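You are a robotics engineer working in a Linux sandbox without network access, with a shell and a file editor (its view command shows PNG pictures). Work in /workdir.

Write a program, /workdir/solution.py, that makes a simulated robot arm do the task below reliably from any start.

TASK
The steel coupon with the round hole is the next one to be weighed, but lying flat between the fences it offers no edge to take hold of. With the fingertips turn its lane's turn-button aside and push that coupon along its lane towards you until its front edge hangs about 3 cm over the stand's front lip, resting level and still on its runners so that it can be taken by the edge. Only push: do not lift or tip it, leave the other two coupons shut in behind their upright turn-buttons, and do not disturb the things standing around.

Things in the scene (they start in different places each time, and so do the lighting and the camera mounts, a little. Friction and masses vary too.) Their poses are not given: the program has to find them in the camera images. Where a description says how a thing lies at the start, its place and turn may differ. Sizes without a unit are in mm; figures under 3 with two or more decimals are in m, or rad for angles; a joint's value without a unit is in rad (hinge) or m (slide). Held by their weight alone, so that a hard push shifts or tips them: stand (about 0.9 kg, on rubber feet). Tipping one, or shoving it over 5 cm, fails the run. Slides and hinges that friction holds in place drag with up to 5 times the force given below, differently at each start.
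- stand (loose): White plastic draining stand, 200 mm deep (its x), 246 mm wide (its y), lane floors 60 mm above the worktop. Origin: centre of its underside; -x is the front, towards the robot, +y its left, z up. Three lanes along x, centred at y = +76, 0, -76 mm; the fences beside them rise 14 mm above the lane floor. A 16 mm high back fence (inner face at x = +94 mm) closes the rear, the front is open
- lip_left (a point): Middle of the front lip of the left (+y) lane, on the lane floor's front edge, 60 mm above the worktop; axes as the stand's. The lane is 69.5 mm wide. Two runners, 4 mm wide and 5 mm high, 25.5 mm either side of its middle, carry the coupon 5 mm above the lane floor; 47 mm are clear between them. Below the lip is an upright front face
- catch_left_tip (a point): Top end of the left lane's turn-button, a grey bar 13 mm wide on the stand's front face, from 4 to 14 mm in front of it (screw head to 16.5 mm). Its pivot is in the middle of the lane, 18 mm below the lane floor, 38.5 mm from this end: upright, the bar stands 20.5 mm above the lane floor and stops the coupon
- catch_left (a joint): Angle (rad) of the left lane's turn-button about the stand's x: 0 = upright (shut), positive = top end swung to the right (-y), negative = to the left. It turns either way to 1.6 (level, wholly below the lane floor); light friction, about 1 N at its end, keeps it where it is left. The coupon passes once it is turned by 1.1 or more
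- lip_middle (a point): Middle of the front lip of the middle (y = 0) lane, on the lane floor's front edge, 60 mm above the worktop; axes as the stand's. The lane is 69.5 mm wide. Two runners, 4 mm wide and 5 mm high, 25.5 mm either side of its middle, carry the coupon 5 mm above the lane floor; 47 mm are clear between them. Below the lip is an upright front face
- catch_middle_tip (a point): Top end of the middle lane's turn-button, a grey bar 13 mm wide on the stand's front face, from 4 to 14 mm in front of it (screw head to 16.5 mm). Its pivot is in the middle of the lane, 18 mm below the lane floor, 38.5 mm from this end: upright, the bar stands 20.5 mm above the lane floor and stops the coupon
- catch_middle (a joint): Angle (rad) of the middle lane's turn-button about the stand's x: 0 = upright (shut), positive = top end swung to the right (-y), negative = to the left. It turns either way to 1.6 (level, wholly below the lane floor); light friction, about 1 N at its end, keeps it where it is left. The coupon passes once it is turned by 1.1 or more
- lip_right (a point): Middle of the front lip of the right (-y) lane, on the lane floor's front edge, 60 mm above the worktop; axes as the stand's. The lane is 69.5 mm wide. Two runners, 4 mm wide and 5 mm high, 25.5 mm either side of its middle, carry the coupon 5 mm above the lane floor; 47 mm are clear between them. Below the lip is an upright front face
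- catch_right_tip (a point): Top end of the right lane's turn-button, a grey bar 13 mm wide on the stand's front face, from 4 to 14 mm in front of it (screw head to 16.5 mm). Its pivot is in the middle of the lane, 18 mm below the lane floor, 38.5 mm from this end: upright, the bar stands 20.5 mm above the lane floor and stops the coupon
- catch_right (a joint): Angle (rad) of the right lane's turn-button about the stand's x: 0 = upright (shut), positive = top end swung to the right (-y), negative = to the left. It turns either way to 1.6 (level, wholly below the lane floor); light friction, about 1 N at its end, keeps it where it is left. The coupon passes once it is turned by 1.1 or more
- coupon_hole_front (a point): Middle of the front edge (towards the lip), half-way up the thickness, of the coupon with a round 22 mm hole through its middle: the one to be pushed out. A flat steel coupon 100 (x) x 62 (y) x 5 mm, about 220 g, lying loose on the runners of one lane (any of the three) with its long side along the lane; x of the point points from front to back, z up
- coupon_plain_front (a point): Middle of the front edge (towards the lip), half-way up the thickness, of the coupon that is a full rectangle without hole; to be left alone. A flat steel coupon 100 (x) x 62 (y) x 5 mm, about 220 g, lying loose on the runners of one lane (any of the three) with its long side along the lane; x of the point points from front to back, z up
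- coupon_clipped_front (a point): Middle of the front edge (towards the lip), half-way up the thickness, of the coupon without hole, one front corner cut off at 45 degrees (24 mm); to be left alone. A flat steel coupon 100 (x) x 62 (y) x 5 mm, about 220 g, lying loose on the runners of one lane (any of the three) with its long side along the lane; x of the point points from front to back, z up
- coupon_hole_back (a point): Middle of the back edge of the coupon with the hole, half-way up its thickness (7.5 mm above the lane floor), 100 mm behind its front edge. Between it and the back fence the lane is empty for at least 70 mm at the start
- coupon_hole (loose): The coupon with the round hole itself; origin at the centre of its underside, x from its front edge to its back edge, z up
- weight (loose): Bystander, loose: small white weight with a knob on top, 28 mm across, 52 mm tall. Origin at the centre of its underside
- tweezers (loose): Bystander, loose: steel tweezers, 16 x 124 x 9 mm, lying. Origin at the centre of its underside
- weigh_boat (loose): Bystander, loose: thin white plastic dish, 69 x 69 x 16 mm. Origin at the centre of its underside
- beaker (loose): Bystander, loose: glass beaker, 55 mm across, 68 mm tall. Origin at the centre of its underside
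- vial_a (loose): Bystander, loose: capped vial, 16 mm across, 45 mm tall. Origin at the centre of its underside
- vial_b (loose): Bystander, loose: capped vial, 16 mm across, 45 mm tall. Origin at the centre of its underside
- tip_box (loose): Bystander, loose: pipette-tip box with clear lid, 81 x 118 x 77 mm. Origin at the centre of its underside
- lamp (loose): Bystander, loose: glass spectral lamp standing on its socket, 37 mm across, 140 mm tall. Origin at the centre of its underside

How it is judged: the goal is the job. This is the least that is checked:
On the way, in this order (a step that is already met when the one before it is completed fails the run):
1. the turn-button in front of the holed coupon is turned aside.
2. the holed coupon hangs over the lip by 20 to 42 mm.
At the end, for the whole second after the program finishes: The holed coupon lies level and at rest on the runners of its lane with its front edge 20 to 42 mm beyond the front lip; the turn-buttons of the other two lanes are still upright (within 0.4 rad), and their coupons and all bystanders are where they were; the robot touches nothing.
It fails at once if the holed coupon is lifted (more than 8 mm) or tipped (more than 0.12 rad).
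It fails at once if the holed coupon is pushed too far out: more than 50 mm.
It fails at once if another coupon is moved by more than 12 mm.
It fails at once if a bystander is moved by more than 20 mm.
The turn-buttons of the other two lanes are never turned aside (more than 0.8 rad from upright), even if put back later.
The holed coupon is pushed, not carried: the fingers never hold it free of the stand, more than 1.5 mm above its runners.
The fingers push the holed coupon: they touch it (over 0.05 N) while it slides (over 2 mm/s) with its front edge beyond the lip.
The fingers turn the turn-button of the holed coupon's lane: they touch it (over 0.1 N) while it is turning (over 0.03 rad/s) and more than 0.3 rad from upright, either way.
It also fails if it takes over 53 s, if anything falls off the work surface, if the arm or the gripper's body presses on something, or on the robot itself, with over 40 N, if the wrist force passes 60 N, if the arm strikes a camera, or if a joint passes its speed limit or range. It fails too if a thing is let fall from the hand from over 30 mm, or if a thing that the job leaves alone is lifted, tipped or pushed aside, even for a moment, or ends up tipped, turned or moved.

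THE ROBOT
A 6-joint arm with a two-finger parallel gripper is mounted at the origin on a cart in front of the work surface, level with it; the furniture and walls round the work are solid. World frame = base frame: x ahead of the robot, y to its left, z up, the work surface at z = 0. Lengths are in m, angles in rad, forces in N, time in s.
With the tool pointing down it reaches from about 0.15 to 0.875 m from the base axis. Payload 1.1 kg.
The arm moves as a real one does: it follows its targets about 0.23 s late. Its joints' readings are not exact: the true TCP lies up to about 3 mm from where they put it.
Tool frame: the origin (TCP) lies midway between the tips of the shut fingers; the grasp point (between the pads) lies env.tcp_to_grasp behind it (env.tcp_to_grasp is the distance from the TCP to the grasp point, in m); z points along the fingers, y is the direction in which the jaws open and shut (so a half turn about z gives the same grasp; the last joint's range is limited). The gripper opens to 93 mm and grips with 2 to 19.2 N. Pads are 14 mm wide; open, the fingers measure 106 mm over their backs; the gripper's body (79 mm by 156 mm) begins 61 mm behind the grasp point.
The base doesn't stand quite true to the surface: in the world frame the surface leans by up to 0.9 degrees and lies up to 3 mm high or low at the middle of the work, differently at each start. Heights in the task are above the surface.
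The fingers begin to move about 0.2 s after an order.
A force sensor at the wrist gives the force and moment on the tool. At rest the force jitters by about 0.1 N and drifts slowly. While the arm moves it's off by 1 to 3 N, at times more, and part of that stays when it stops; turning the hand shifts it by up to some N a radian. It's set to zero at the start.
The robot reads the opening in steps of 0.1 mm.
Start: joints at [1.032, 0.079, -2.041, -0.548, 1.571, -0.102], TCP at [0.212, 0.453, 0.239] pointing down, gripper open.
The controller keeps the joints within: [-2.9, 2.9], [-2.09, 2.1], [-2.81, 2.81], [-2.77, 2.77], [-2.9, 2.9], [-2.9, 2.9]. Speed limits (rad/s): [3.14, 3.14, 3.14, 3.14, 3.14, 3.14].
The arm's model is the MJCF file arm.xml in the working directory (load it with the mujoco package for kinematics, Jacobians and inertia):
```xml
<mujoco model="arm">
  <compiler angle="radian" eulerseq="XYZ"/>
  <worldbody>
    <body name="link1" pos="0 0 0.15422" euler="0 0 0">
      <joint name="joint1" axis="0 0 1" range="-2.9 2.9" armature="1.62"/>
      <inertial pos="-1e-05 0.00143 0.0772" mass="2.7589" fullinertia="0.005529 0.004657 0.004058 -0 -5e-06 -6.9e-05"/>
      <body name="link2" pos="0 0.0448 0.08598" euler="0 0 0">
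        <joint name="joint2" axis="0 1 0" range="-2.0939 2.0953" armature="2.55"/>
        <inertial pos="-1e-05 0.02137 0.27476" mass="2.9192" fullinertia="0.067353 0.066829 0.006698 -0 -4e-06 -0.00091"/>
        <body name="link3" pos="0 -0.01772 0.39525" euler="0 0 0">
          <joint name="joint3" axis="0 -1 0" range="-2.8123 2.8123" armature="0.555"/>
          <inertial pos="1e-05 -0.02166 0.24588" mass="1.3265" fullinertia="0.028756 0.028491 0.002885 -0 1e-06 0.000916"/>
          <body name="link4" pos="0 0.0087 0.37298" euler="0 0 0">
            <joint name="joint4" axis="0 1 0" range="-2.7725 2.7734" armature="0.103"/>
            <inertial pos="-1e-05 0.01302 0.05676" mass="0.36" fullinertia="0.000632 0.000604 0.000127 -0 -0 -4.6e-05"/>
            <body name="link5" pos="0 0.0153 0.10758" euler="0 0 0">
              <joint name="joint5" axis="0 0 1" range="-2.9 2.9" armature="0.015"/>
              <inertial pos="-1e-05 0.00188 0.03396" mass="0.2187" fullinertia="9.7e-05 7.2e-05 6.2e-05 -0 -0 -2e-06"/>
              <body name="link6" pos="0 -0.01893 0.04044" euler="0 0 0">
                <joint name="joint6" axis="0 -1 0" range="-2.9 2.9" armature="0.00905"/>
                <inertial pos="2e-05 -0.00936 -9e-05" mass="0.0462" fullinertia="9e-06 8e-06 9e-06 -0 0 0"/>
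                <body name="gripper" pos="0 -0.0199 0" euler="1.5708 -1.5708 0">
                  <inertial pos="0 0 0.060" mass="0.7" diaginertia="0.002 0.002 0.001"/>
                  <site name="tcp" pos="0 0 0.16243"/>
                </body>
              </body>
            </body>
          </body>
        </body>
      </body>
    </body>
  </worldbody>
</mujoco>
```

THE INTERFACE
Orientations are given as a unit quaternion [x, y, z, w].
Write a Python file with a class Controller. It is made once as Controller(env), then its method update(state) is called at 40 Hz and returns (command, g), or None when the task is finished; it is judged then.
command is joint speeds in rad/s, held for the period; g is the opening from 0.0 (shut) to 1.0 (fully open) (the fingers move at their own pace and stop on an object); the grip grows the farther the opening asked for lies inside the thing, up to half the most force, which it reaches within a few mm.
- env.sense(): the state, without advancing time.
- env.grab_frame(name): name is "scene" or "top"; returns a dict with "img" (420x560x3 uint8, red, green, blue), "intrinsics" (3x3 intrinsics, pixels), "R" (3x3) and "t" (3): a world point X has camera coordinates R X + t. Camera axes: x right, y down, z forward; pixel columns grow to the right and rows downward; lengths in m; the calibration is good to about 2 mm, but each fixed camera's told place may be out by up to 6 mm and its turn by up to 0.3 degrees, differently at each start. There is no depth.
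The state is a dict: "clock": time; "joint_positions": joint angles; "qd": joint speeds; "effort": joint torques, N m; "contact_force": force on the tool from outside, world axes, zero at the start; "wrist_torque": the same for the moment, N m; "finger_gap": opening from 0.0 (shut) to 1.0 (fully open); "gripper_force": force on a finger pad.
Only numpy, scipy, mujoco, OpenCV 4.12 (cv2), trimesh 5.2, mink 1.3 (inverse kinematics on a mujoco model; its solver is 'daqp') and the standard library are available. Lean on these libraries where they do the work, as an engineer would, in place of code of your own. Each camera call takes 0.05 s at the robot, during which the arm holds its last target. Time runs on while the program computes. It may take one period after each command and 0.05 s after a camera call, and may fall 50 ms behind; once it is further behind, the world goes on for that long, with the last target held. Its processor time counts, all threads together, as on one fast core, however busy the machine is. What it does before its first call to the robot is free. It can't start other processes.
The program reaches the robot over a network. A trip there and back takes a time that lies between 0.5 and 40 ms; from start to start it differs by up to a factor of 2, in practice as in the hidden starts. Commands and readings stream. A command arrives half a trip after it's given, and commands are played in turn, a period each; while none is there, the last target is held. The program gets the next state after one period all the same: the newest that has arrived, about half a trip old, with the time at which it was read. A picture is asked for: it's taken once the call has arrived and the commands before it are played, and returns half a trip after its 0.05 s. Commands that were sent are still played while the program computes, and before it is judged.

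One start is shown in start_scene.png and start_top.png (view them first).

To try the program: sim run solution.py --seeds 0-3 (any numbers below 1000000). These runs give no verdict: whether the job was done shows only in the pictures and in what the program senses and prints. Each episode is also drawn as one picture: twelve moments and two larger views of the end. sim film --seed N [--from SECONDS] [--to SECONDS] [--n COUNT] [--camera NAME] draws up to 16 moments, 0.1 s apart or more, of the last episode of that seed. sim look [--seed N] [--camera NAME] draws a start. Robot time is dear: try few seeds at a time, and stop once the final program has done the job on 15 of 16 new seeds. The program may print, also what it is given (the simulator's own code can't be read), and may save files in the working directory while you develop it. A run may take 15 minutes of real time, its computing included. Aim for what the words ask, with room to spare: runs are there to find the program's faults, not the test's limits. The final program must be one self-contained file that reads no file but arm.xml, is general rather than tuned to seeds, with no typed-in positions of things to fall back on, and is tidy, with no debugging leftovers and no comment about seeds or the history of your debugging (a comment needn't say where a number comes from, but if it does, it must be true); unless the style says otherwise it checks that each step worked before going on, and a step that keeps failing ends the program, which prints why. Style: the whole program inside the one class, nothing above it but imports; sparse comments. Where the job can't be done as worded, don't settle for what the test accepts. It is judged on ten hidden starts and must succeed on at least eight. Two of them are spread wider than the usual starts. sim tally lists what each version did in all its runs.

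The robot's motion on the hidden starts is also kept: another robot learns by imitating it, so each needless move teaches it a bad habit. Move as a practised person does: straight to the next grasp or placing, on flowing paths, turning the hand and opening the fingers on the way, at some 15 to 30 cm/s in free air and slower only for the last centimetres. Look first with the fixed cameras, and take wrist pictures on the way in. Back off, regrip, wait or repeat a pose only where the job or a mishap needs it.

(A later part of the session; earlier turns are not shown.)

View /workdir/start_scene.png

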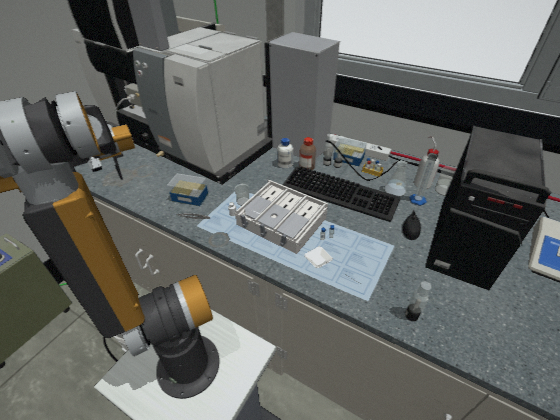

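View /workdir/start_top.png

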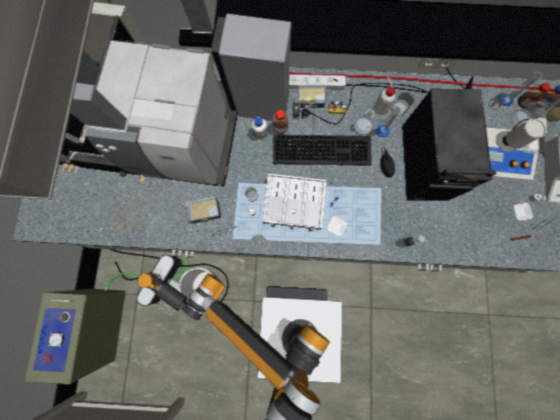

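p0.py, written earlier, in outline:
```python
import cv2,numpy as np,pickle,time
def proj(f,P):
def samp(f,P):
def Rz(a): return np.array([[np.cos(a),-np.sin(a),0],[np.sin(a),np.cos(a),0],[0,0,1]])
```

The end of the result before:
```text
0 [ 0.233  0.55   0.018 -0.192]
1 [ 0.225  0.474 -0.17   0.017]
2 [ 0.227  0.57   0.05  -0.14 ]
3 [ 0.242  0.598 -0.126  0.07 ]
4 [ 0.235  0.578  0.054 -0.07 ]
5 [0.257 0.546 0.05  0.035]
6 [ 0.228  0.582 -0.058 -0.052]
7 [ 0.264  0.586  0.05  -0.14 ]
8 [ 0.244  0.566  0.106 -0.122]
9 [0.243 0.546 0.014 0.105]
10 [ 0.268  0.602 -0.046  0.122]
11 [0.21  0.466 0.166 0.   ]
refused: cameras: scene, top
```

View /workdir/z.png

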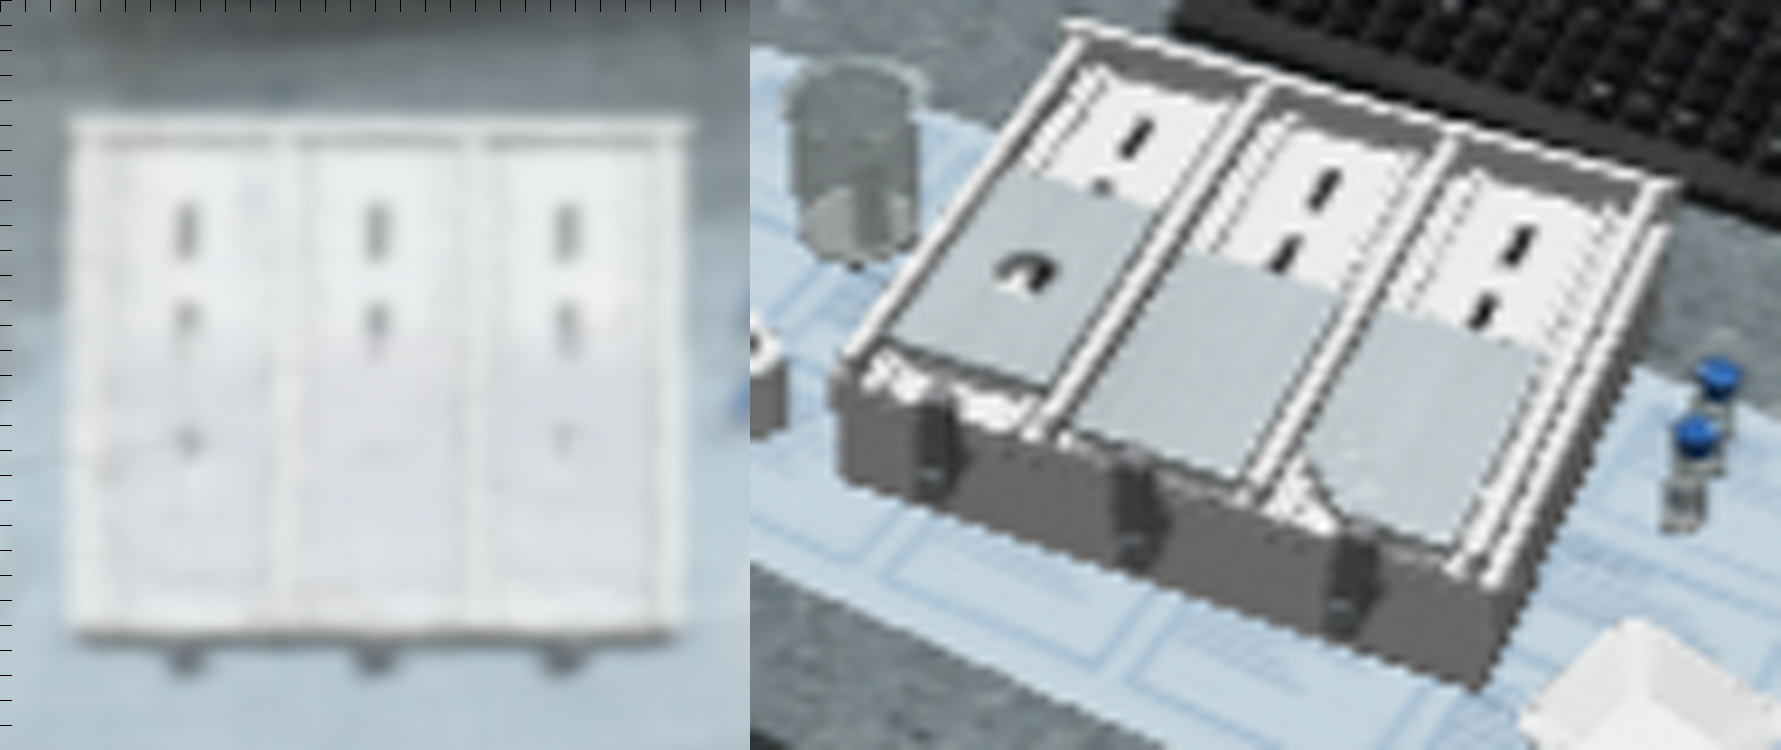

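```bash
cd /workdir; cat > g.py <<'E'
import numpy as np, pickle, mujoco
from scipy.spatial.transform import Rotation as Ro
class Controller:
    def __init__(s, env):
        s.env=env;s.m=mujoco.MjModel.from_xml_path('arm.xml');s.d=mujoco.MjData(s.m)
        s.q=env.sense()['joint_positions'].copy();s.log=[];s.fr=[];s.g=s.run()
    def fk(s,q):
        s.d.qpos[:]=q;mujoco.mj_kinematics(s.m,s.d);mujoco.mj_comPos(s.m,s.d);return s.d.site_xpos[0].copy(),s.d.site_xmat[0].reshape(3,3).copy()
    def go(s,p,R,T,w=.7):
        p0,R0=s.fk(s.q);rv=Ro.from_matrix(R@R0.T).as_rotvec()
        for t in np.arange(0,T+w,.025):
            u=min(t/T,1);u=u**3*(10-15*u+6*u*u);q=s.q.copy()
            for _ in range(3):
                a,b=s.fk(q);J=np.zeros((6,6));mujoco.mj_jacSite(s.m,s.d,J[:3],J[3:],0)
                q+=np.linalg.solve(J,np.r_[p0+u*(p-p0)-a,Ro.from_matrix(Ro.from_rotvec(u*rv).as_matrix()@R0@b.T).as_rotvec()])
            v=(q-s.q)*40;s.q=q;yield v,0.
    def run(s):
        print(s.fk(s.q))
        def R(a):return Ro.from_euler('z',a).as_matrix()@s.R0
        s.R0=s.fk(s.q)[1]
        ya=np.arctan2(s.R0[1,1],s.R0[0,1]);print(ya)
        base=(0.42-ya)%(np.pi/2)-np.pi/2
        for a,T in((base,4),(base-np.pi/2,1.5)):
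            yield from s.go(np.array([.22,-.22,.50]),R(a),T)
            s.fr.append((s.env.grab_frame('scene'),s.fk(s.st['joint_positions'])))
        pickle.dump((s.fr,s.log),open('data/g.pkl','wb'))
    def update(s,st):
        s.st=st;s.log.append((st,s.q.copy()));return next(s.g,None)
E
sim run g.py --seeds 4; cat > gv.py <<'E'
from p0 import *
np.set_printoptions(precision=4,suppress=True,linewidth=200)
fr,log=pickle.load(open('data/g.pkl','rb'));O=[]
for f,(p,R) in fr:
    c=-f['R'].T@f['t'];d=p-c;k=np.argmin(abs(d@R[:,:2]));print('axis',k,d@R)
    h,w=np.meshgrid(np.arange(.13,-.03,-.0002)[:800],np.arange(-.08,.08,.0002)[:800],indexing='ij')
    a=samp(f,p+h[...,None]*[0,0,1]+w[...,None]*R[:,k])[...,::-1].copy();a=(255*(a/255)**.7).astype(np.uint8)
    for j in range(0,800,50):a[j,:15]=255;a[-15:,j]=255
    cv2.circle(a,(400,650),3,(0,0,255),-1);O.append(a)
cv2.imwrite('z.png',np.hstack(O))
for st,q in log[::10]:print(round(st['clock'],2),st['joint_positions']-q,st['contact_force'])
E
python gv.py
```

View /workdir/z.png

```text
seed 4: ran (8.3 s)
  peaks (forces smoothed over 0.04 s; joint_speed as a share of its limit): {'wrist_N': 0.23, 'joint_speed': 0.59}
  printed:
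    (array([0.2114048 , 0.45291366, 0.23811679]), array([[ 4.23036069e-01,  9.06112559e-01, -7.17760703e-04],
           [ 9.06111819e-01, -4.23036649e-01, -1.16802963e-03],
           [-1.36200540e-03, -1.56252794e-04, -9.99999060e-01]]))
    -0.43679400776485056
seed 4 drawn, picture: /workdir/pics/film_13_4.png
1 run
axis 1 [0.4317 0.0177 0.3685]
axis 0 [ 0.0182 -0.4312  0.3691]
0.0 [0. 0. 0. 0. 0. 0.] [0. 0. 0.]
0.25 [ 0.0012  0.003   0.002  -0.0011 -0.     -0.    ] [ 0.0555 -0.0086  0.027 ]
0.5 [ 0.0082  0.0199  0.0141 -0.008   0.      0.0001] [ 0.2155  0.4309 -0.1098]
0.75 [ 0.0197  0.048   0.0292 -0.0202  0.      0.0016] [-0.3587  0.9005 -0.3027]
1.0 [ 0.0373  0.0844  0.0441 -0.0415  0.      0.0059] [ 0.2713  0.3214 -1.2887]
1.25 [ 0.063   0.1232  0.0498 -0.0745  0.      0.0178] [ 0.7577  0.725  -0.4134]
1.5 [ 0.1004  0.1544  0.0391 -0.1164  0.0001  0.0427] [ 1.4991  0.2386 -3.111 ]
1.75 [ 0.155   0.1616  0.0107 -0.1524  0.0003  0.0874] [ 1.6386 -1.2284 -0.7786]
2.0 [ 0.2272  0.1298 -0.0285 -0.1585  0.0005  0.1535] [ 0.2056 -0.3561  1.5682]
2.25 [ 0.2919  0.0627 -0.0591 -0.1231  0.0007  0.2171] [-0.5888 -0.9407  0.0645]
2.5 [ 0.2954 -0.0118 -0.0746 -0.0651  0.0006  0.2255] [ 0.6084 -1.4734 -0.6686]
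2.75 [ 0.2308 -0.0644 -0.0789 -0.0196  0.0005  0.1707] [-0.6249  0.3239  0.8431]
3.0 [ 0.1511 -0.0795 -0.0752 -0.      0.0004  0.1029] [-0.0451  2.0184 -0.8248]
3.25 [ 0.0891 -0.0701 -0.0632  0.0047  0.0004  0.054 ] [ 0.9055  1.4227 -0.8929]
3.5 [ 0.0473 -0.0489 -0.0441  0.003   0.0003  0.0254] [-0.0515  1.0892  0.0428]
3.75 [ 0.0206 -0.0231 -0.0213  0.0005  0.0001  0.0099] [0.1721 0.5693 0.4056]
4.0 [ 0.0054 -0.0064 -0.0056 -0.0005  0.      0.0024] [-0.028   0.089  -0.4007]
4.25 [ 0.0009 -0.0016 -0.0008 -0.0008  0.      0.0003] [ 0.2246  0.4758 -0.1326]
4.5 [ 0.0002 -0.0008 -0.0001 -0.0008  0.      0.    ] [ 0.2404  0.5523 -0.1049]
4.8 [ 0.     -0.0006  0.     -0.0009  0.     -0.0001] [0.1483 0.4218 0.0148]
5.05 [ 0.     -0.0006 -0.     -0.001  -0.     -0.0636] [ 0.3731  1.111  -0.4183]
5.3 [ 0.0001 -0.0007 -0.0002 -0.0014 -0.0002 -0.2423] [0.1524 1.3048 0.1222]
5.55 [ 0.0003 -0.0007 -0.0002 -0.0018 -0.0007 -0.3878] [ 0.3141  1.3076 -0.7603]
5.8 [ 0.0003 -0.0006 -0.     -0.002  -0.0013 -0.3849] [1.1688 1.191  1.5126]
6.05 [ 0.0002 -0.0005  0.0001 -0.0019 -0.0012 -0.2338] [ 1.5295  1.5083 -0.796 ]
6.3 [ 0.     -0.0005  0.0001 -0.0019 -0.001  -0.061 ] [0.3002 0.9494 0.2393]
6.55 [ 0.     -0.0005  0.0001 -0.0016 -0.0005 -0.0082] [1.0938 1.1943 0.0861]
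6.8 [-0.     -0.0005  0.0001 -0.0011 -0.0002 -0.0009] [0.9443 1.2463 0.1081]
```

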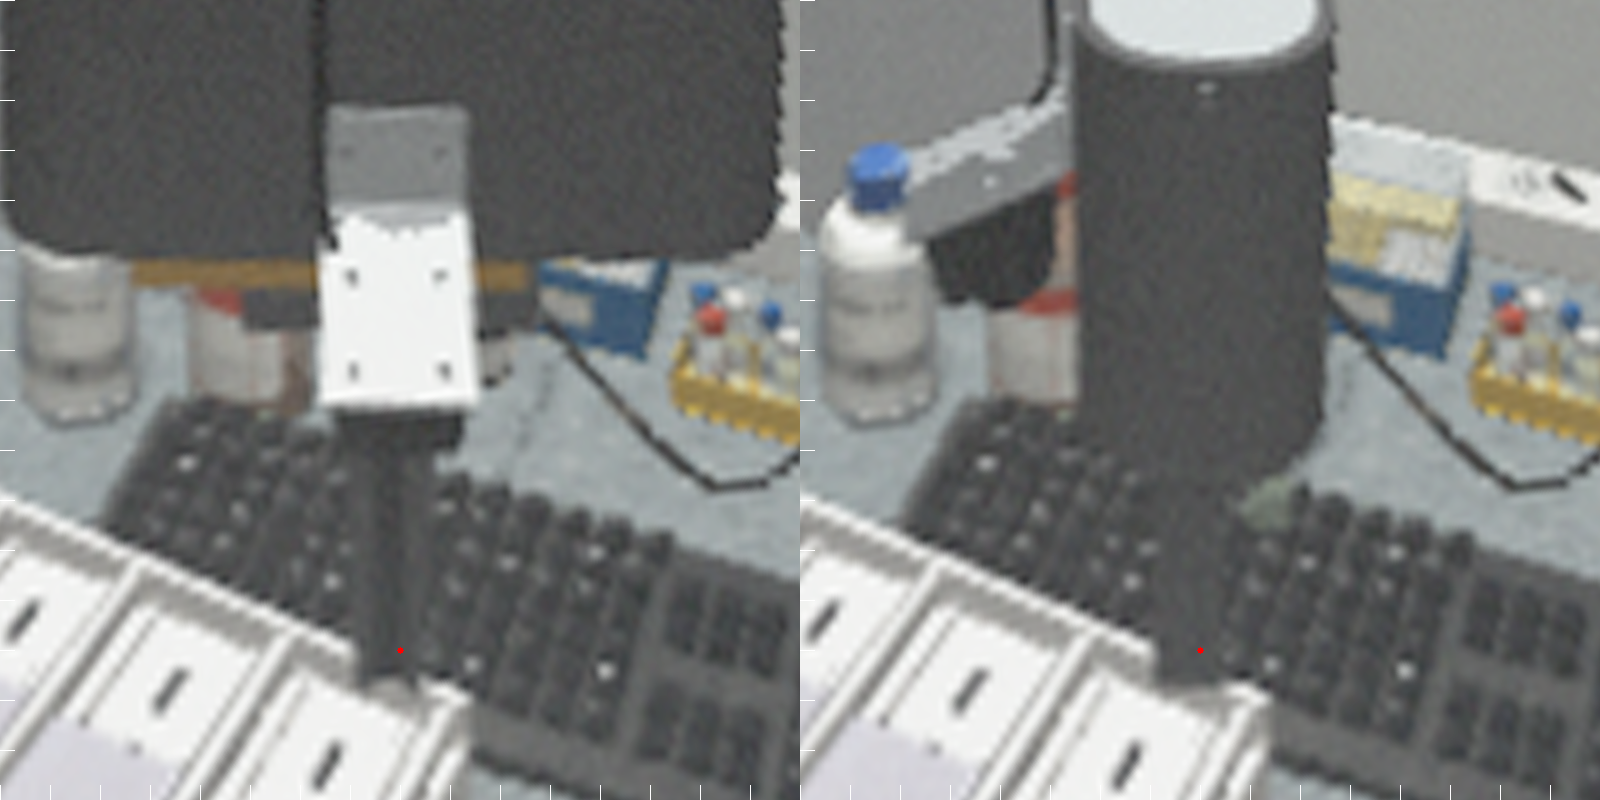

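```bash
cd /workdir; cat > solution.py <<'E'
import cv2
import mujoco
import numpy as np
from scipy.spatial.transform import Rotation


class Controller:
    """Turns the holed coupon's button aside and pushes the coupon out with the shut fingers.

    Stand frame used here: origin at the middle lane's lip, x to the back, y left, z up.
    A pose is (x, y, z, yaw) of that frame.
    """

    DT = 0.025
    LANES = (0.076, 0.0, -0.076)
    FLOOR = 0.060
    COUPON = 0.100
    FINGER = 0.007  # half the width of the pads
    OVERHANG = 0.030
    FAST = 0.28
    CREEP = 0.014
    TRIES = 3
    BACKDROP, TOP, SIDE, STEEL, STEEL_EDGE, BAR_TOP, BAR_SIDE, SLOT = range(8)

    class Failure(Exception):
        pass

    def __init__(self, env):
        cv2.setNumThreads(1)
        self.env = env
        self.model = mujoco.MjModel.from_xml_path("arm.xml")
        self.data = mujoco.MjData(self.model)
        self.templates = self.make_templates()
        self.parts = self.make_parts()
        self.state = env.sense()
        self.q = np.array(self.state["joint_positions"], float)
        self.script = self.job()

    def update(self, state):
        self.state = state
        try:
            return next(self.script), 0.0
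        except StopIteration:
            return None
        except self.Failure as why:
            print("Stopped:", why)
            return None

    # The job

    def job(self):
        self.survey()
        try:
            yield from self.open_lane()
            yield from self.push_out()
        except self.Failure:
            yield from self.withdraw()
            raise

    def open_lane(self):
        for attempt in range(self.TRIES):
            yield from self.feel_front()
            yield from self.turn_button(extra=0.002 * attempt)
            yield from self.feel_floor()
            if self.button_angle() > 1.15:
                return
        raise self.Failure("the turn-button will not turn aside")

    def push_out(self):
        y = self.LANES[self.lane]
        end = self.COUPON + self.FINGER - self.OVERHANG
        for attempt in range(self.TRIES):
            if attempt:
                yield from self.feel_floor()
            x = self.to_stand(self.kinematics(self.q)[0])[0]
            path = self.plan([((x - 0.002, y, 0.003), 0.04),
                              ((min(end + 0.008, x - 0.003), y, 0.003), 0.06),
                              ((end, y, 0.003), 0.03)], blend=0.2, settle=0.15)
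            yield from self.follow(path, self.overload(14.0))
            yield from self.withdraw()
            overhang = self.measure_overhang()
            if overhang > self.OVERHANG + 0.011:
                raise self.Failure(f"the coupon is too far out ({overhang * 1000:.0f} mm)")
            if overhang > self.OVERHANG - 0.006:
                print(f"Done: the coupon hangs {overhang * 1000:.0f} mm over the lip")
                return
            end -= min(self.OVERHANG - overhang, 0.004)
        raise self.Failure("the coupon will not slide far enough")

    def feel_front(self):
        """Comes down left of the button until the fingers meet the front face, which fixes x."""
        y, z = self.LANES[self.lane] + 0.031, -0.005
        x = -self.FINGER - 0.014
        here = self.to_stand(self.kinematics(self.q)[0])
        legs = [((here[0], here[1], 0.06), 0.15)] if here[2] < 0.04 else []
        start = legs[0][0] if legs else here
        legs += self.arc(start, (x - 0.012, y, max(0.06, 0.6 * start[2])), (x - 0.005, y, 0.025), self.FAST)
        legs += [((x, y, z), 0.10), ((x + 0.032, y, z), self.CREEP)]
        met = yield from self.follow(self.plan(legs, blend=0.4), self.touch(self.axes()[:, 0]))
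        if met is None:
            raise self.Failure("the stand's front face is not where it was seen")
        self.pose[:3] += self.axes()[:, 0] * (met[0] + self.FINGER)

    def turn_button(self, extra):
        x, y = -self.FINGER - 0.004, self.LANES[self.lane]
        sweep = [(0.028, -0.003, 0.05), (0.014, 0.008, 0.07), (0.0, 0.008, 0.06), (-0.011, 0.005, 0.06),
                 (-0.020, -0.002, 0.05), (-0.023, -0.009 - extra, 0.025)]
        path = self.plan([((x, y + dy, z), v) for dy, z, v in sweep], blend=0.2)
        yield from self.follow(path, self.overload(11.0))

    def feel_floor(self):
        """Hops over the coupon and down behind it until the fingers meet the lane floor, which fixes z."""
        x = self.fronts[self.lane] + self.COUPON + self.FINGER + 0.011
        y = self.LANES[self.lane]
        hx, hy, hz = self.to_stand(self.kinematics(self.q)[0])
        legs = []
        if hx < 0:
            rise, crest = (hx, hy, max(hz, 0.024)), ((hx + x) / 2, (hy + y) / 2, 0.052)
            legs = [(rise, 0.16)] + self.arc(rise, (hx, hy, crest[2]), crest, 0.2)
            legs += self.arc(crest, (x, y, crest[2]), (x, y, 0.026), 0.2)
        legs += [((x, y, 0.011), 0.08), ((x, y, -0.014), self.CREEP)]
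        met = yield from self.follow(self.plan(legs, blend=0.25), self.touch(np.array([0, 0, -1.0])))
        if met is None or met[2] > 0.012:
            raise self.Failure("the lane floor is not where it was seen")
        self.pose[2] += met[2]

    def withdraw(self):
        x, y, z = self.to_stand(self.kinematics(self.q)[0])
        if z < 0.04:
            x += 0.006 if x > 0.04 else -0.006
            legs = [((x, y, z + 0.002), 0.05), ((x, y, 0.05), 0.16)]
            yield from self.follow(self.plan(legs, blend=0.2, settle=0.15))

    # Motion

    def kinematics(self, q):
        self.data.qpos[:] = q
        mujoco.mj_kinematics(self.model, self.data)
        mujoco.mj_comPos(self.model, self.data)
        return self.data.site_xpos[0].copy(), Rotation.from_matrix(self.data.site_xmat[0].reshape(3, 3))

    def solve(self, position, rotation):
        q, jac = self.q.copy(), np.zeros((6, 6))
        for _ in range(3):
            p, r = self.kinematics(q)
            mujoco.mj_jacSite(self.model, self.data, jac[:3], jac[3:], 0)
            error = np.r_[position - p, (rotation * r.inv()).as_rotvec()]
            q += np.linalg.solve(jac.T @ jac + 1e-6 * np.eye(6), jac.T @ error)
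        if np.abs(q - self.q).max() > 2.8 * self.DT or np.any(np.abs(q) > self.model.jnt_range[:, 1] - 0.03):
            raise self.Failure("the path is out of the arm's reach")
        return q

    def axes(self, pose=None):
        yaw = (self.pose if pose is None else pose)[3]
        c, s = np.cos(yaw), np.sin(yaw)
        return np.array([[c, -s, 0], [s, c, 0], [0, 0, 1]])

    def to_stand(self, point):
        return (point - self.pose[:3]) @ self.axes()

    def to_world(self, points, pose):
        return points @ self.axes(pose).T + pose[:3]

    @staticmethod
    def arc(start, corner, end, speed):
        u = np.linspace(0, 1, 17)[1:, None]
        return [(p, speed) for p in (1 - u) ** 2 * start + 2 * u * (1 - u) * corner + u ** 2 * end]

    def plan(self, legs, blend, settle=0.0):
        """One tool pose a period along (point, speed) legs, with corners blended over `blend` seconds."""
        position, rotation = self.kinematics(self.q)
        points = np.array([position] + [self.to_world(np.array(p), self.pose) for p, _ in legs])
        lengths = np.linalg.norm(np.diff(points, axis=0), axis=1)
        times = np.r_[0, np.cumsum(lengths / [v for _, v in legs])]
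        knots = np.c_[points, np.r_[0, np.cumsum(lengths)] / lengths.sum()]
        window = np.hanning(round(blend / self.DT) + 3)[1:-1]
        clock = np.arange(self.DT - blend, times[-1] + blend + settle + self.DT, self.DT)
        path = np.array([np.convolve(np.interp(clock, times, k), window / window.sum(), "valid")
                         for k in knots.T]).T
        turn = (Rotation.from_matrix(self.axes() * [1, -1, -1]) * rotation.inv()).as_rotvec()
        return ((p[:3], Rotation.from_rotvec(turn * p[3]) * rotation) for p in path)

    def step(self, position, rotation):
        q = self.solve(position, rotation)
        speeds, self.q = (q - self.q) / self.DT, q
        return speeds

    def follow(self, path, guard=None):
        """Plays a path. If the guard fires, halts there and returns that place in the stand frame."""
        for position, rotation in path:
            if guard and guard():
                met = self.kinematics(self.state["joint_positions"])[0]
                lead = self.kinematics(self.q)[0] - met
                steps = int(np.linalg.norm(lead) / 0.006) + 1
                for left in reversed(range(steps)):
                    yield self.step(met + lead * left / steps, rotation)
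                return self.to_stand(met)
            yield self.step(position, rotation)
        return None

    def overload(self, limit):
        rest = np.array(self.env.sense()["contact_force"]).clip(-1.5, 1.5)
        return lambda: np.linalg.norm(self.state["contact_force"] - rest) > limit

    def touch(self, direction):
        """Guard for a creeping approach: a quick rise of the opposing force, which ignores sensor drift."""
        history = []

        def guard():
            history.append(-np.dot(self.state["contact_force"], direction))
            q, qd = self.state["joint_positions"], self.state["qd"]
            speed = np.linalg.norm(self.kinematics(q + qd * self.DT)[0] - self.kinematics(q)[0]) / self.DT
            if len(history) < 16:
                return False
            rise = min(history[-2:]) - np.median(history[-16:-4])
            return rise > (2.0 if speed < 2 * self.CREEP else 10.0)

        return guard

    # Model of the stand, as the cameras see it

    @staticmethod
    def prism(outline, offset, top, side):
        """Faces (corners, normal, shade) of a convex outline swept along an offset."""
        near = np.array(outline, float)
        far = near + offset
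        centre = (near.mean(0) + far.mean(0)) / 2
        walls = np.stack([near, np.roll(near, 1, 0), np.roll(far, 1, 0), far], 1)
        normals = np.vstack([offset, offset, np.cross(near - np.roll(near, 1, 0), offset)])
        faces = []
        for corners, normal in zip([near, far, *walls], normals / np.linalg.norm(normals, axis=1)[:, None]):
            normal = normal * np.sign(normal @ (corners[0] - centre))
            faces.append((corners, normal, top if normal[2] > 0.6 else side))
        return faces

    def box(self, x0, x1, y, half, z0, z1, top=TOP, side=SIDE):
        outline = [(x0, y - half, z0), (x1, y - half, z0), (x1, y + half, z0), (x0, y + half, z0)]
        return self.prism(outline, (0, 0, z1 - z0), top, side)

    def make_parts(self):
        body = self.box(0, 0.2, 0, 0.123, -self.FLOOR, 0) + self.box(0.194, 0.2, 0, 0.123, 0, 0.016)
        for y in self.LANES:
            for x in (0.077, 0.117, 0.157):
                body.append(self.box(x - 0.012, x + 0.012, y, 0.003, -0.001, 0, self.SLOT)[1])
            for runner in (y - 0.0255, y + 0.0255):
                body += self.box(0, 0.194, runner, 0.002, 0, 0.005)
        fences = [(y, self.box(0, 0.194, y, 0.00325, 0, 0.014)) for y in (-0.114, -0.038, 0.038, 0.114)]
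        coupon = self.box(0, self.COUPON, 0, 0.031, 0.005, 0.010, self.STEEL, self.STEEL_EDGE)
        a = np.linspace(0, 2 * np.pi, 12, endpoint=False)
        ring = np.c_[np.cos(a), np.sin(a), 0 * a]
        hub = self.prism(0.008 * ring[:, ::-1] + (-0.004, 0, -0.018), (-0.01, 0, 0), self.BAR_SIDE, self.BAR_SIDE)
        return dict(body=body, fences=fences, coupon=coupon, ring=ring, hub=hub, bar=self.bar(0.0))

    def bar(self, angle):
        along, across = np.array([0, -np.sin(angle), np.cos(angle)]), np.array([0, np.cos(angle), np.sin(angle)])
        outline = [(-0.004, 0, -0.018) + along * r + across * w
                   for r, w in ((0, -0.0065), (0.0385, -0.0065), (0.0385, 0.0065), (0, 0.0065))]
        return self.prism(outline, (-0.01, 0, 0), self.BAR_TOP, self.BAR_SIDE)

    def render(self, view, pose, fronts, holed=(), angles=(0, 0, 0)):
        """Share of each pixel in the view's window that each shade covers."""
        fine = 4
        u0, v0, width, height = view["window"]
        zoom = np.array([[fine, 0, fine * (0.5 - u0) - 0.5], [0, fine, fine * (0.5 - v0) - 0.5], [0, 0, 1]])
        lens = zoom @ view["intrinsics"]
        matrix, shift = (lens @ view["R"] @ self.axes(pose)).T, lens @ (view["R"] @ pose[:3] + view["t"])
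        eye = (view["eye"] - pose[:3]) @ self.axes(pose)
        labels = np.zeros((height * fine, width * fine), np.uint8)

        def pixels(corners):
            p = corners @ matrix + shift
            return (p[:, :2] / p[:, 2:]).astype(np.float32)

        def fill(polygon, shade):
            cv2.fillConvexPoly(labels, (polygon * 16).astype(np.int32), shade, cv2.LINE_8, 4)

        def draw(faces, at=(0, 0, 0)):
            at = np.array(at)
            seen_from = eye - at
            for corners, normal, shade in faces:
                if normal @ (seen_from - corners[0]) > 0:
                    fill(pixels(corners + at), shade)

        draw(self.parts["body"])
        items = [(y, faces, (0, 0, 0)) for y, faces in self.parts["fences"]]
        items += [(y, self.parts["coupon"], (x, y, 0)) for x, y in zip(fronts, self.LANES)]
        for y, angle in zip(self.LANES, angles):
            if abs(angle) > 1.1:
                draw(self.parts["hub"] + self.bar(angle), (0, y, 0))
        for _, faces, at in sorted(items, key=lambda item: -abs(item[0] - eye[1])):
            draw(faces, at)
        for lane in holed:
            rim = 0.011 * self.parts["ring"] + (fronts[lane] + self.COUPON / 2, self.LANES[lane], 0.010)
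            fill(pixels(rim), self.STEEL_EDGE)
            area, through = cv2.intersectConvexConvex(pixels(rim), pixels(rim - (0, 0, 0.005)))
            if area > 0:
                fill(through, self.TOP)
        for y, angle in zip(self.LANES, angles):
            if abs(angle) <= 1.1:
                draw(self.parts["hub"] + (self.bar(angle) if angle else self.parts["bar"]), (0, y, 0))
        shares = [cv2.resize(cv2.compare(labels, k, cv2.CMP_EQ), (width, height), interpolation=cv2.INTER_AREA)
                  for k in range(8)]
        return cv2.GaussianBlur(np.dstack(shares).astype(np.float32) / 255, (5, 5), 0.6).reshape(-1, 8)

    def make_templates(self):
        """Plan views of the stand at 4 mm a pixel, one for each trial yaw."""
        x, y = np.abs(np.mgrid[-160:161, -160:161] * 0.001)
        along = np.arange(-160, 161)[:, None] * 0.001
        off_lane = np.minimum(y, np.abs(y - self.LANES[0]))
        plan = np.where((x < 0.1) & (y < 0.123), 1.0, 0.75)
        plan[(off_lane < 0.0035) & ((np.abs(along - 0.057) < 0.012) | (np.abs(along - 0.022) < 0.007))] = 0.2
        plan[(y < 0.123) & ((np.abs(along + 0.103) < 0.003) | (np.abs(along - 0.092) < 0.002))] = 0.5
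        plan[(off_lane < 0.007) & (np.abs(along + 0.109) < 0.006)] = 0.3
        templates = []
        for yaw in range(-45, 46, 3):
            warp = cv2.getRotationMatrix2D((160, 160), yaw, 1)
            turned = cv2.warpAffine(plan, warp, (320, 320), borderMode=cv2.BORDER_REPLICATE)
            small = cv2.resize(turned, (80, 80), interpolation=cv2.INTER_AREA)
            templates.append((np.radians(yaw), self.band_pass(small.astype(np.float32))))
        return templates

    # Vision

    @staticmethod
    def band_pass(image):
        return cv2.GaussianBlur(image, (0, 0), 0.9) - cv2.GaussianBlur(image, (0, 0), 3.0)

    @staticmethod
    def project(view, points):
        p = (points @ view["R"].T + view["t"]) @ view["intrinsics"].T
        return (p[..., :2] / p[..., 2:]).astype(np.float32)

    def look(self, name):
        view = {key: np.asarray(value) for key, value in self.env.grab_frame(name).items()}
        view["eye"] = -view["R"].T @ view["t"]
        return view

    def outline(self, view, pose, xs, ys, zs):
        corners = np.array([(x, y, z) for x in xs for y in ys for z in zs])
        return cv2.convexHull(self.project(view, self.to_world(corners, pose)).round().astype(np.int32))

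    def crop(self, view, pose, xs=(-0.025, 0.21), ys=(-0.133, 0.133), zs=(-0.065, 0.025)):
        height, width = view["img"].shape[:2]
        u, v, w, h = cv2.boundingRect(self.outline(view, pose, xs, ys, zs))
        if u < 0 or v < 0 or u + w > width or v + h > height:
            raise self.Failure("the stand is not wholly in view")
        view["window"] = u, v, w, h
        view["pixels"] = view["img"][v:v + h, u:u + w].reshape(-1, 3).astype(np.float32)

    def region(self, view, pose, xs, ys, zs):
        u, v, w, h = view["window"]
        polygon = self.outline(view, pose, xs, ys, zs) - np.int32([u, v])
        return cv2.fillConvexPoly(np.zeros((h, w), np.uint8), polygon, 1).ravel() > 0

    def learn_colours(self, view, shares):
        """Fits a colour to each shade, and a smooth backdrop to what surrounds the stand."""
        inside = shares[:, self.BACKDROP] < 0.01
        a = shares[inside, 1:]
        view["colours"] = np.linalg.solve(a.T @ a + 0.05 * np.eye(7, dtype=np.float32),
                                          a.T @ (view["pixels"][inside] - 128)) + 128
        w, h = view["window"][2:]
        outside = (shares[:, self.BACKDROP, None] > 0.98) + np.float32(1e-5)
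        spread = cv2.GaussianBlur(np.hstack([view["pixels"] * outside, outside]).reshape(h, w, 4), (0, 0), 2.0)
        view["backdrop"] = (spread[..., :3] / spread[..., 3:]).reshape(-1, 3)

    @staticmethod
    def misfit(view, shares):
        return shares[:, 1:] @ view["colours"] + shares[:, :1] * view["backdrop"] - view["pixels"]

    def cost(self, view, shares):
        return np.sqrt((self.misfit(view, shares) ** 2).sum(1) + 15 ** 2)

    def find_stand(self, views):
        xs, ys = np.arange(0.16, 0.96, 0.004), np.arange(-0.56, 0.56, 0.004)
        grid = np.stack(np.meshgrid(xs, ys, self.FLOOR + 0.003, indexing="ij"), -1)[:, :, 0]
        plan = sum(cv2.remap(v["img"][..., 0], self.project(v, grid), None, cv2.INTER_LINEAR).astype(np.float32)
                   for v in views)
        plan = self.band_pass(plan)
        matches = []
        for yaw, template in self.templates:
            _, score, _, (j, i) = cv2.minMaxLoc(cv2.matchTemplate(plan, template, cv2.TM_CCOEFF_NORMED))
            matches.append((score, xs[i] + 0.158, ys[j] + 0.158, yaw))
        score, x, y, yaw = max(matches)
        if score < 0.25:
            raise self.Failure("the stand was not found")
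        return np.array([x - 0.1 * np.cos(yaw), y - 0.1 * np.sin(yaw), self.FLOOR, yaw])

    def refine(self, view, pose, fronts, holed, rounds):
        """Robust Gauss-Newton fit of x, y and yaw to one picture."""
        steps = np.diag([0.0015, 0.0015, 0, 0.012])[[0, 1, 3]]
        for _ in range(rounds):
            shares = self.render(view, pose, fronts, holed)
            self.learn_colours(view, shares)
            error = self.misfit(view, shares).ravel()
            jac = np.array([self.misfit(view, self.render(view, pose + s, fronts, holed)).ravel()
                            - self.misfit(view, self.render(view, pose - s, fronts, holed)).ravel()
                            for s in steps]) / 2
            weighted = jac / np.sqrt(1 + (error / 25) ** 2)
            change = -1.3 * np.linalg.solve(weighted @ jac.T, weighted @ error)
            pose = pose + change @ steps
            if np.abs(change).max() < 0.15:
                break
        return pose

    def find_coupons(self, view, pose):
        """The lane with the holed coupon, and the front edges of all three."""
        trials = np.arange(-0.004, 0.029, 0.002)
        lanes = np.array([self.region(view, pose, (0, 0.135), (y - 0.026, y + 0.026), (0.01,)) for y in self.LANES])
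        costs = np.array([[lanes @ self.cost(view, self.render(view, pose, [x] * 3, holed)) for x in trials]
                          for holed in ((), (0, 1, 2))])
        gain = costs[0].min(0) - costs[1].min(0)
        lane = int(gain.argmax())
        if gain[lane] - np.sort(gain)[1] < 150:
            raise self.Failure("no coupon clearly shows a hole")
        return lane, [trials[costs[int(k == lane), :, k].argmin()] for k in range(3)]

    def survey(self):
        top, scene = self.look("top"), self.look("scene")
        pose, midway = self.find_stand([top]), [0.011] * 3
        self.crop(scene, pose)
        self.crop(top, pose)
        seen = self.refine(scene, pose, midway, (), 10)
        self.lane, self.fronts = self.find_coupons(scene, seen)
        self.scene_pose = self.refine(scene, seen, self.fronts, [self.lane], 2)
        self.colours = scene["colours"]
        top_pose = self.refine(top, pose, self.fronts, [self.lane], 5)

        # Meet the two lines of sight, with the stand's known height as a third measurement.
        normal = np.diag([0, 0, 2.0])
        target = normal @ pose[:3]
        for view, fit in ((top, top_pose), (scene, self.scene_pose)):
            ray = fit[:3] - view["eye"]
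            across = np.eye(3) - np.outer(ray, ray) / (ray @ ray)
            normal, target = normal + across, target + across @ fit[:3]
        self.pose = np.r_[np.linalg.solve(normal, target), (top_pose[3] + self.scene_pose[3]) / 2]
        gap = top_pose - self.scene_pose
        if np.linalg.norm(gap[:3]) > 0.035 or abs(gap[3]) > 0.07:
            raise self.Failure("the two cameras disagree about the stand")

    def look_at_lane(self):
        view, y = self.look("scene"), self.LANES[self.lane]
        self.crop(view, self.scene_pose, (-0.055, 0.06), (y - 0.05, y + 0.05), (-0.035, 0.025))
        self.learn_colours(view, self.render(view, self.scene_pose, [-0.05] * 3))
        view["colours"] = self.colours
        return view

    def lane_cost(self, view, front, angle):
        fronts, angles = list(self.fronts), [0, 0, 0]
        fronts[self.lane], angles[self.lane] = front, angle
        return self.cost(view, self.render(view, self.scene_pose, fronts, [self.lane], angles))

    def button_angle(self):
        view, y = self.look_at_lane(), self.LANES[self.lane]
        area = self.region(view, self.scene_pose, (-0.016, 0), (y - 0.042, y + 0.012), (-0.028, 0.023))
        self.angle = min((0.0, 0.4, 0.7, 1.0, 1.25, 1.5),
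                         key=lambda a: self.lane_cost(view, self.fronts[self.lane], a)[area].sum())
        return self.angle

    def measure_overhang(self):
        view, y = self.look_at_lane(), self.LANES[self.lane]
        area = self.region(view, self.scene_pose, (-0.05, 0.05), (y - 0.028, y + 0.028), (0.005, 0.01))

        def best(trials):
            return min(trials, key=lambda x: self.lane_cost(view, x, self.angle)[area].sum())

        self.fronts[self.lane] = best(best(np.arange(-0.048, 0.029, 0.004)) + np.arange(-3, 4) * 0.001)
        return -self.fronts[self.lane]
E
cat > off.py <<'E'
import pickle,time,sys,glob,numpy as np,cv2
from solution import Controller
np.set_printoptions(precision=4,suppress=True,linewidth=200)
class Env:
    def __init__(s,d):s.d=d
    def sense(s):return s.d['state']
    def grab_frame(s,n):return s.d[n][0]
L={}
def prof(fr,ev,arg):
    if ev=='return' and fr.f_code.co_name in('survey','find_coupons','find_stand'):L.update(fr.f_locals)
O=[]
for i in range(12):
    c=Controller(Env(pickle.load(open(f'data/s{i}.pkl','rb'))))
    t=time.process_time();c.survey();t=time.process_time()-t
    sys.setprofile(prof);c.survey();sys.setprofile(None)
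    print(i,'t%.2f sc%.2f'%(t,L['score']),c.pose,'gap',L['gap'][[0,1,3]]*1000,c.lane,np.array(c.fronts)*1000,L['gain'].round())
    v=L['scene'];w,h=v['window'][2:];m=c.misfit(v,c.render(v,c.scene_pose,c.fronts,[c.lane]))
    O.append(np.hstack([cv2.resize(a.reshape(h,w,3)[...,::-1].clip(0,255).astype(np.uint8),(320,260),interpolation=cv2.INTER_CUBIC) for a in(v['pixels'],v['pixels']+m,128+m)]))
cv2.imwrite('z.png',np.vstack([np.hstack(O[k:k+2]) for k in range(0,12,3)]))
E
python off.py
```

View /workdir/z.png

```text
0 t0.28 sc0.59 [ 0.4496  0.0351  0.0598 -0.2035] gap [ 2.4922 -0.1052  2.2524] 0 [16. 12.  4.] [-254. -665. -935.]
1 t0.29 sc0.57 [0.435  0.0091 0.06   0.1488] gap [-6.6089  6.8368  2.841 ] 2 [10. 14. 12.] [-1022. -1223.    60.]
2 t0.41 sc0.50 [ 0.4649  0.0593  0.0594 -0.1269] gap [ 9.5771 -2.8834  1.5314] 0 [10. 16.  0.] [   6. -819. -920.]
3 t0.35 sc0.57 [ 0.4949 -0.1287  0.06    0.0655] gap [ 3.7642 -4.2438 -8.2339] 0 [ 4.  0. 10.] [  288. -1103. -1190.]
Traceback (most recent call last):
  File "/workdir/off.py", line 14, in <module>
    t=time.process_time();c.survey();t=time.process_time()-t
                          ~~~~~~~~^^
  File "/workdir/solution.py", line 423, in survey
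    self.lane, self.fronts = self.find_coupons(scene, seen)
                             ~~~~~~~~~~~~~~~~~^^^^^^^^^^^^^
  File "/workdir/solution.py", line 414, in find_coupons
    raise self.Failure("no coupon clearly shows a hole")
solution.Controller.Failure: no coupon clearly shows a hole
```

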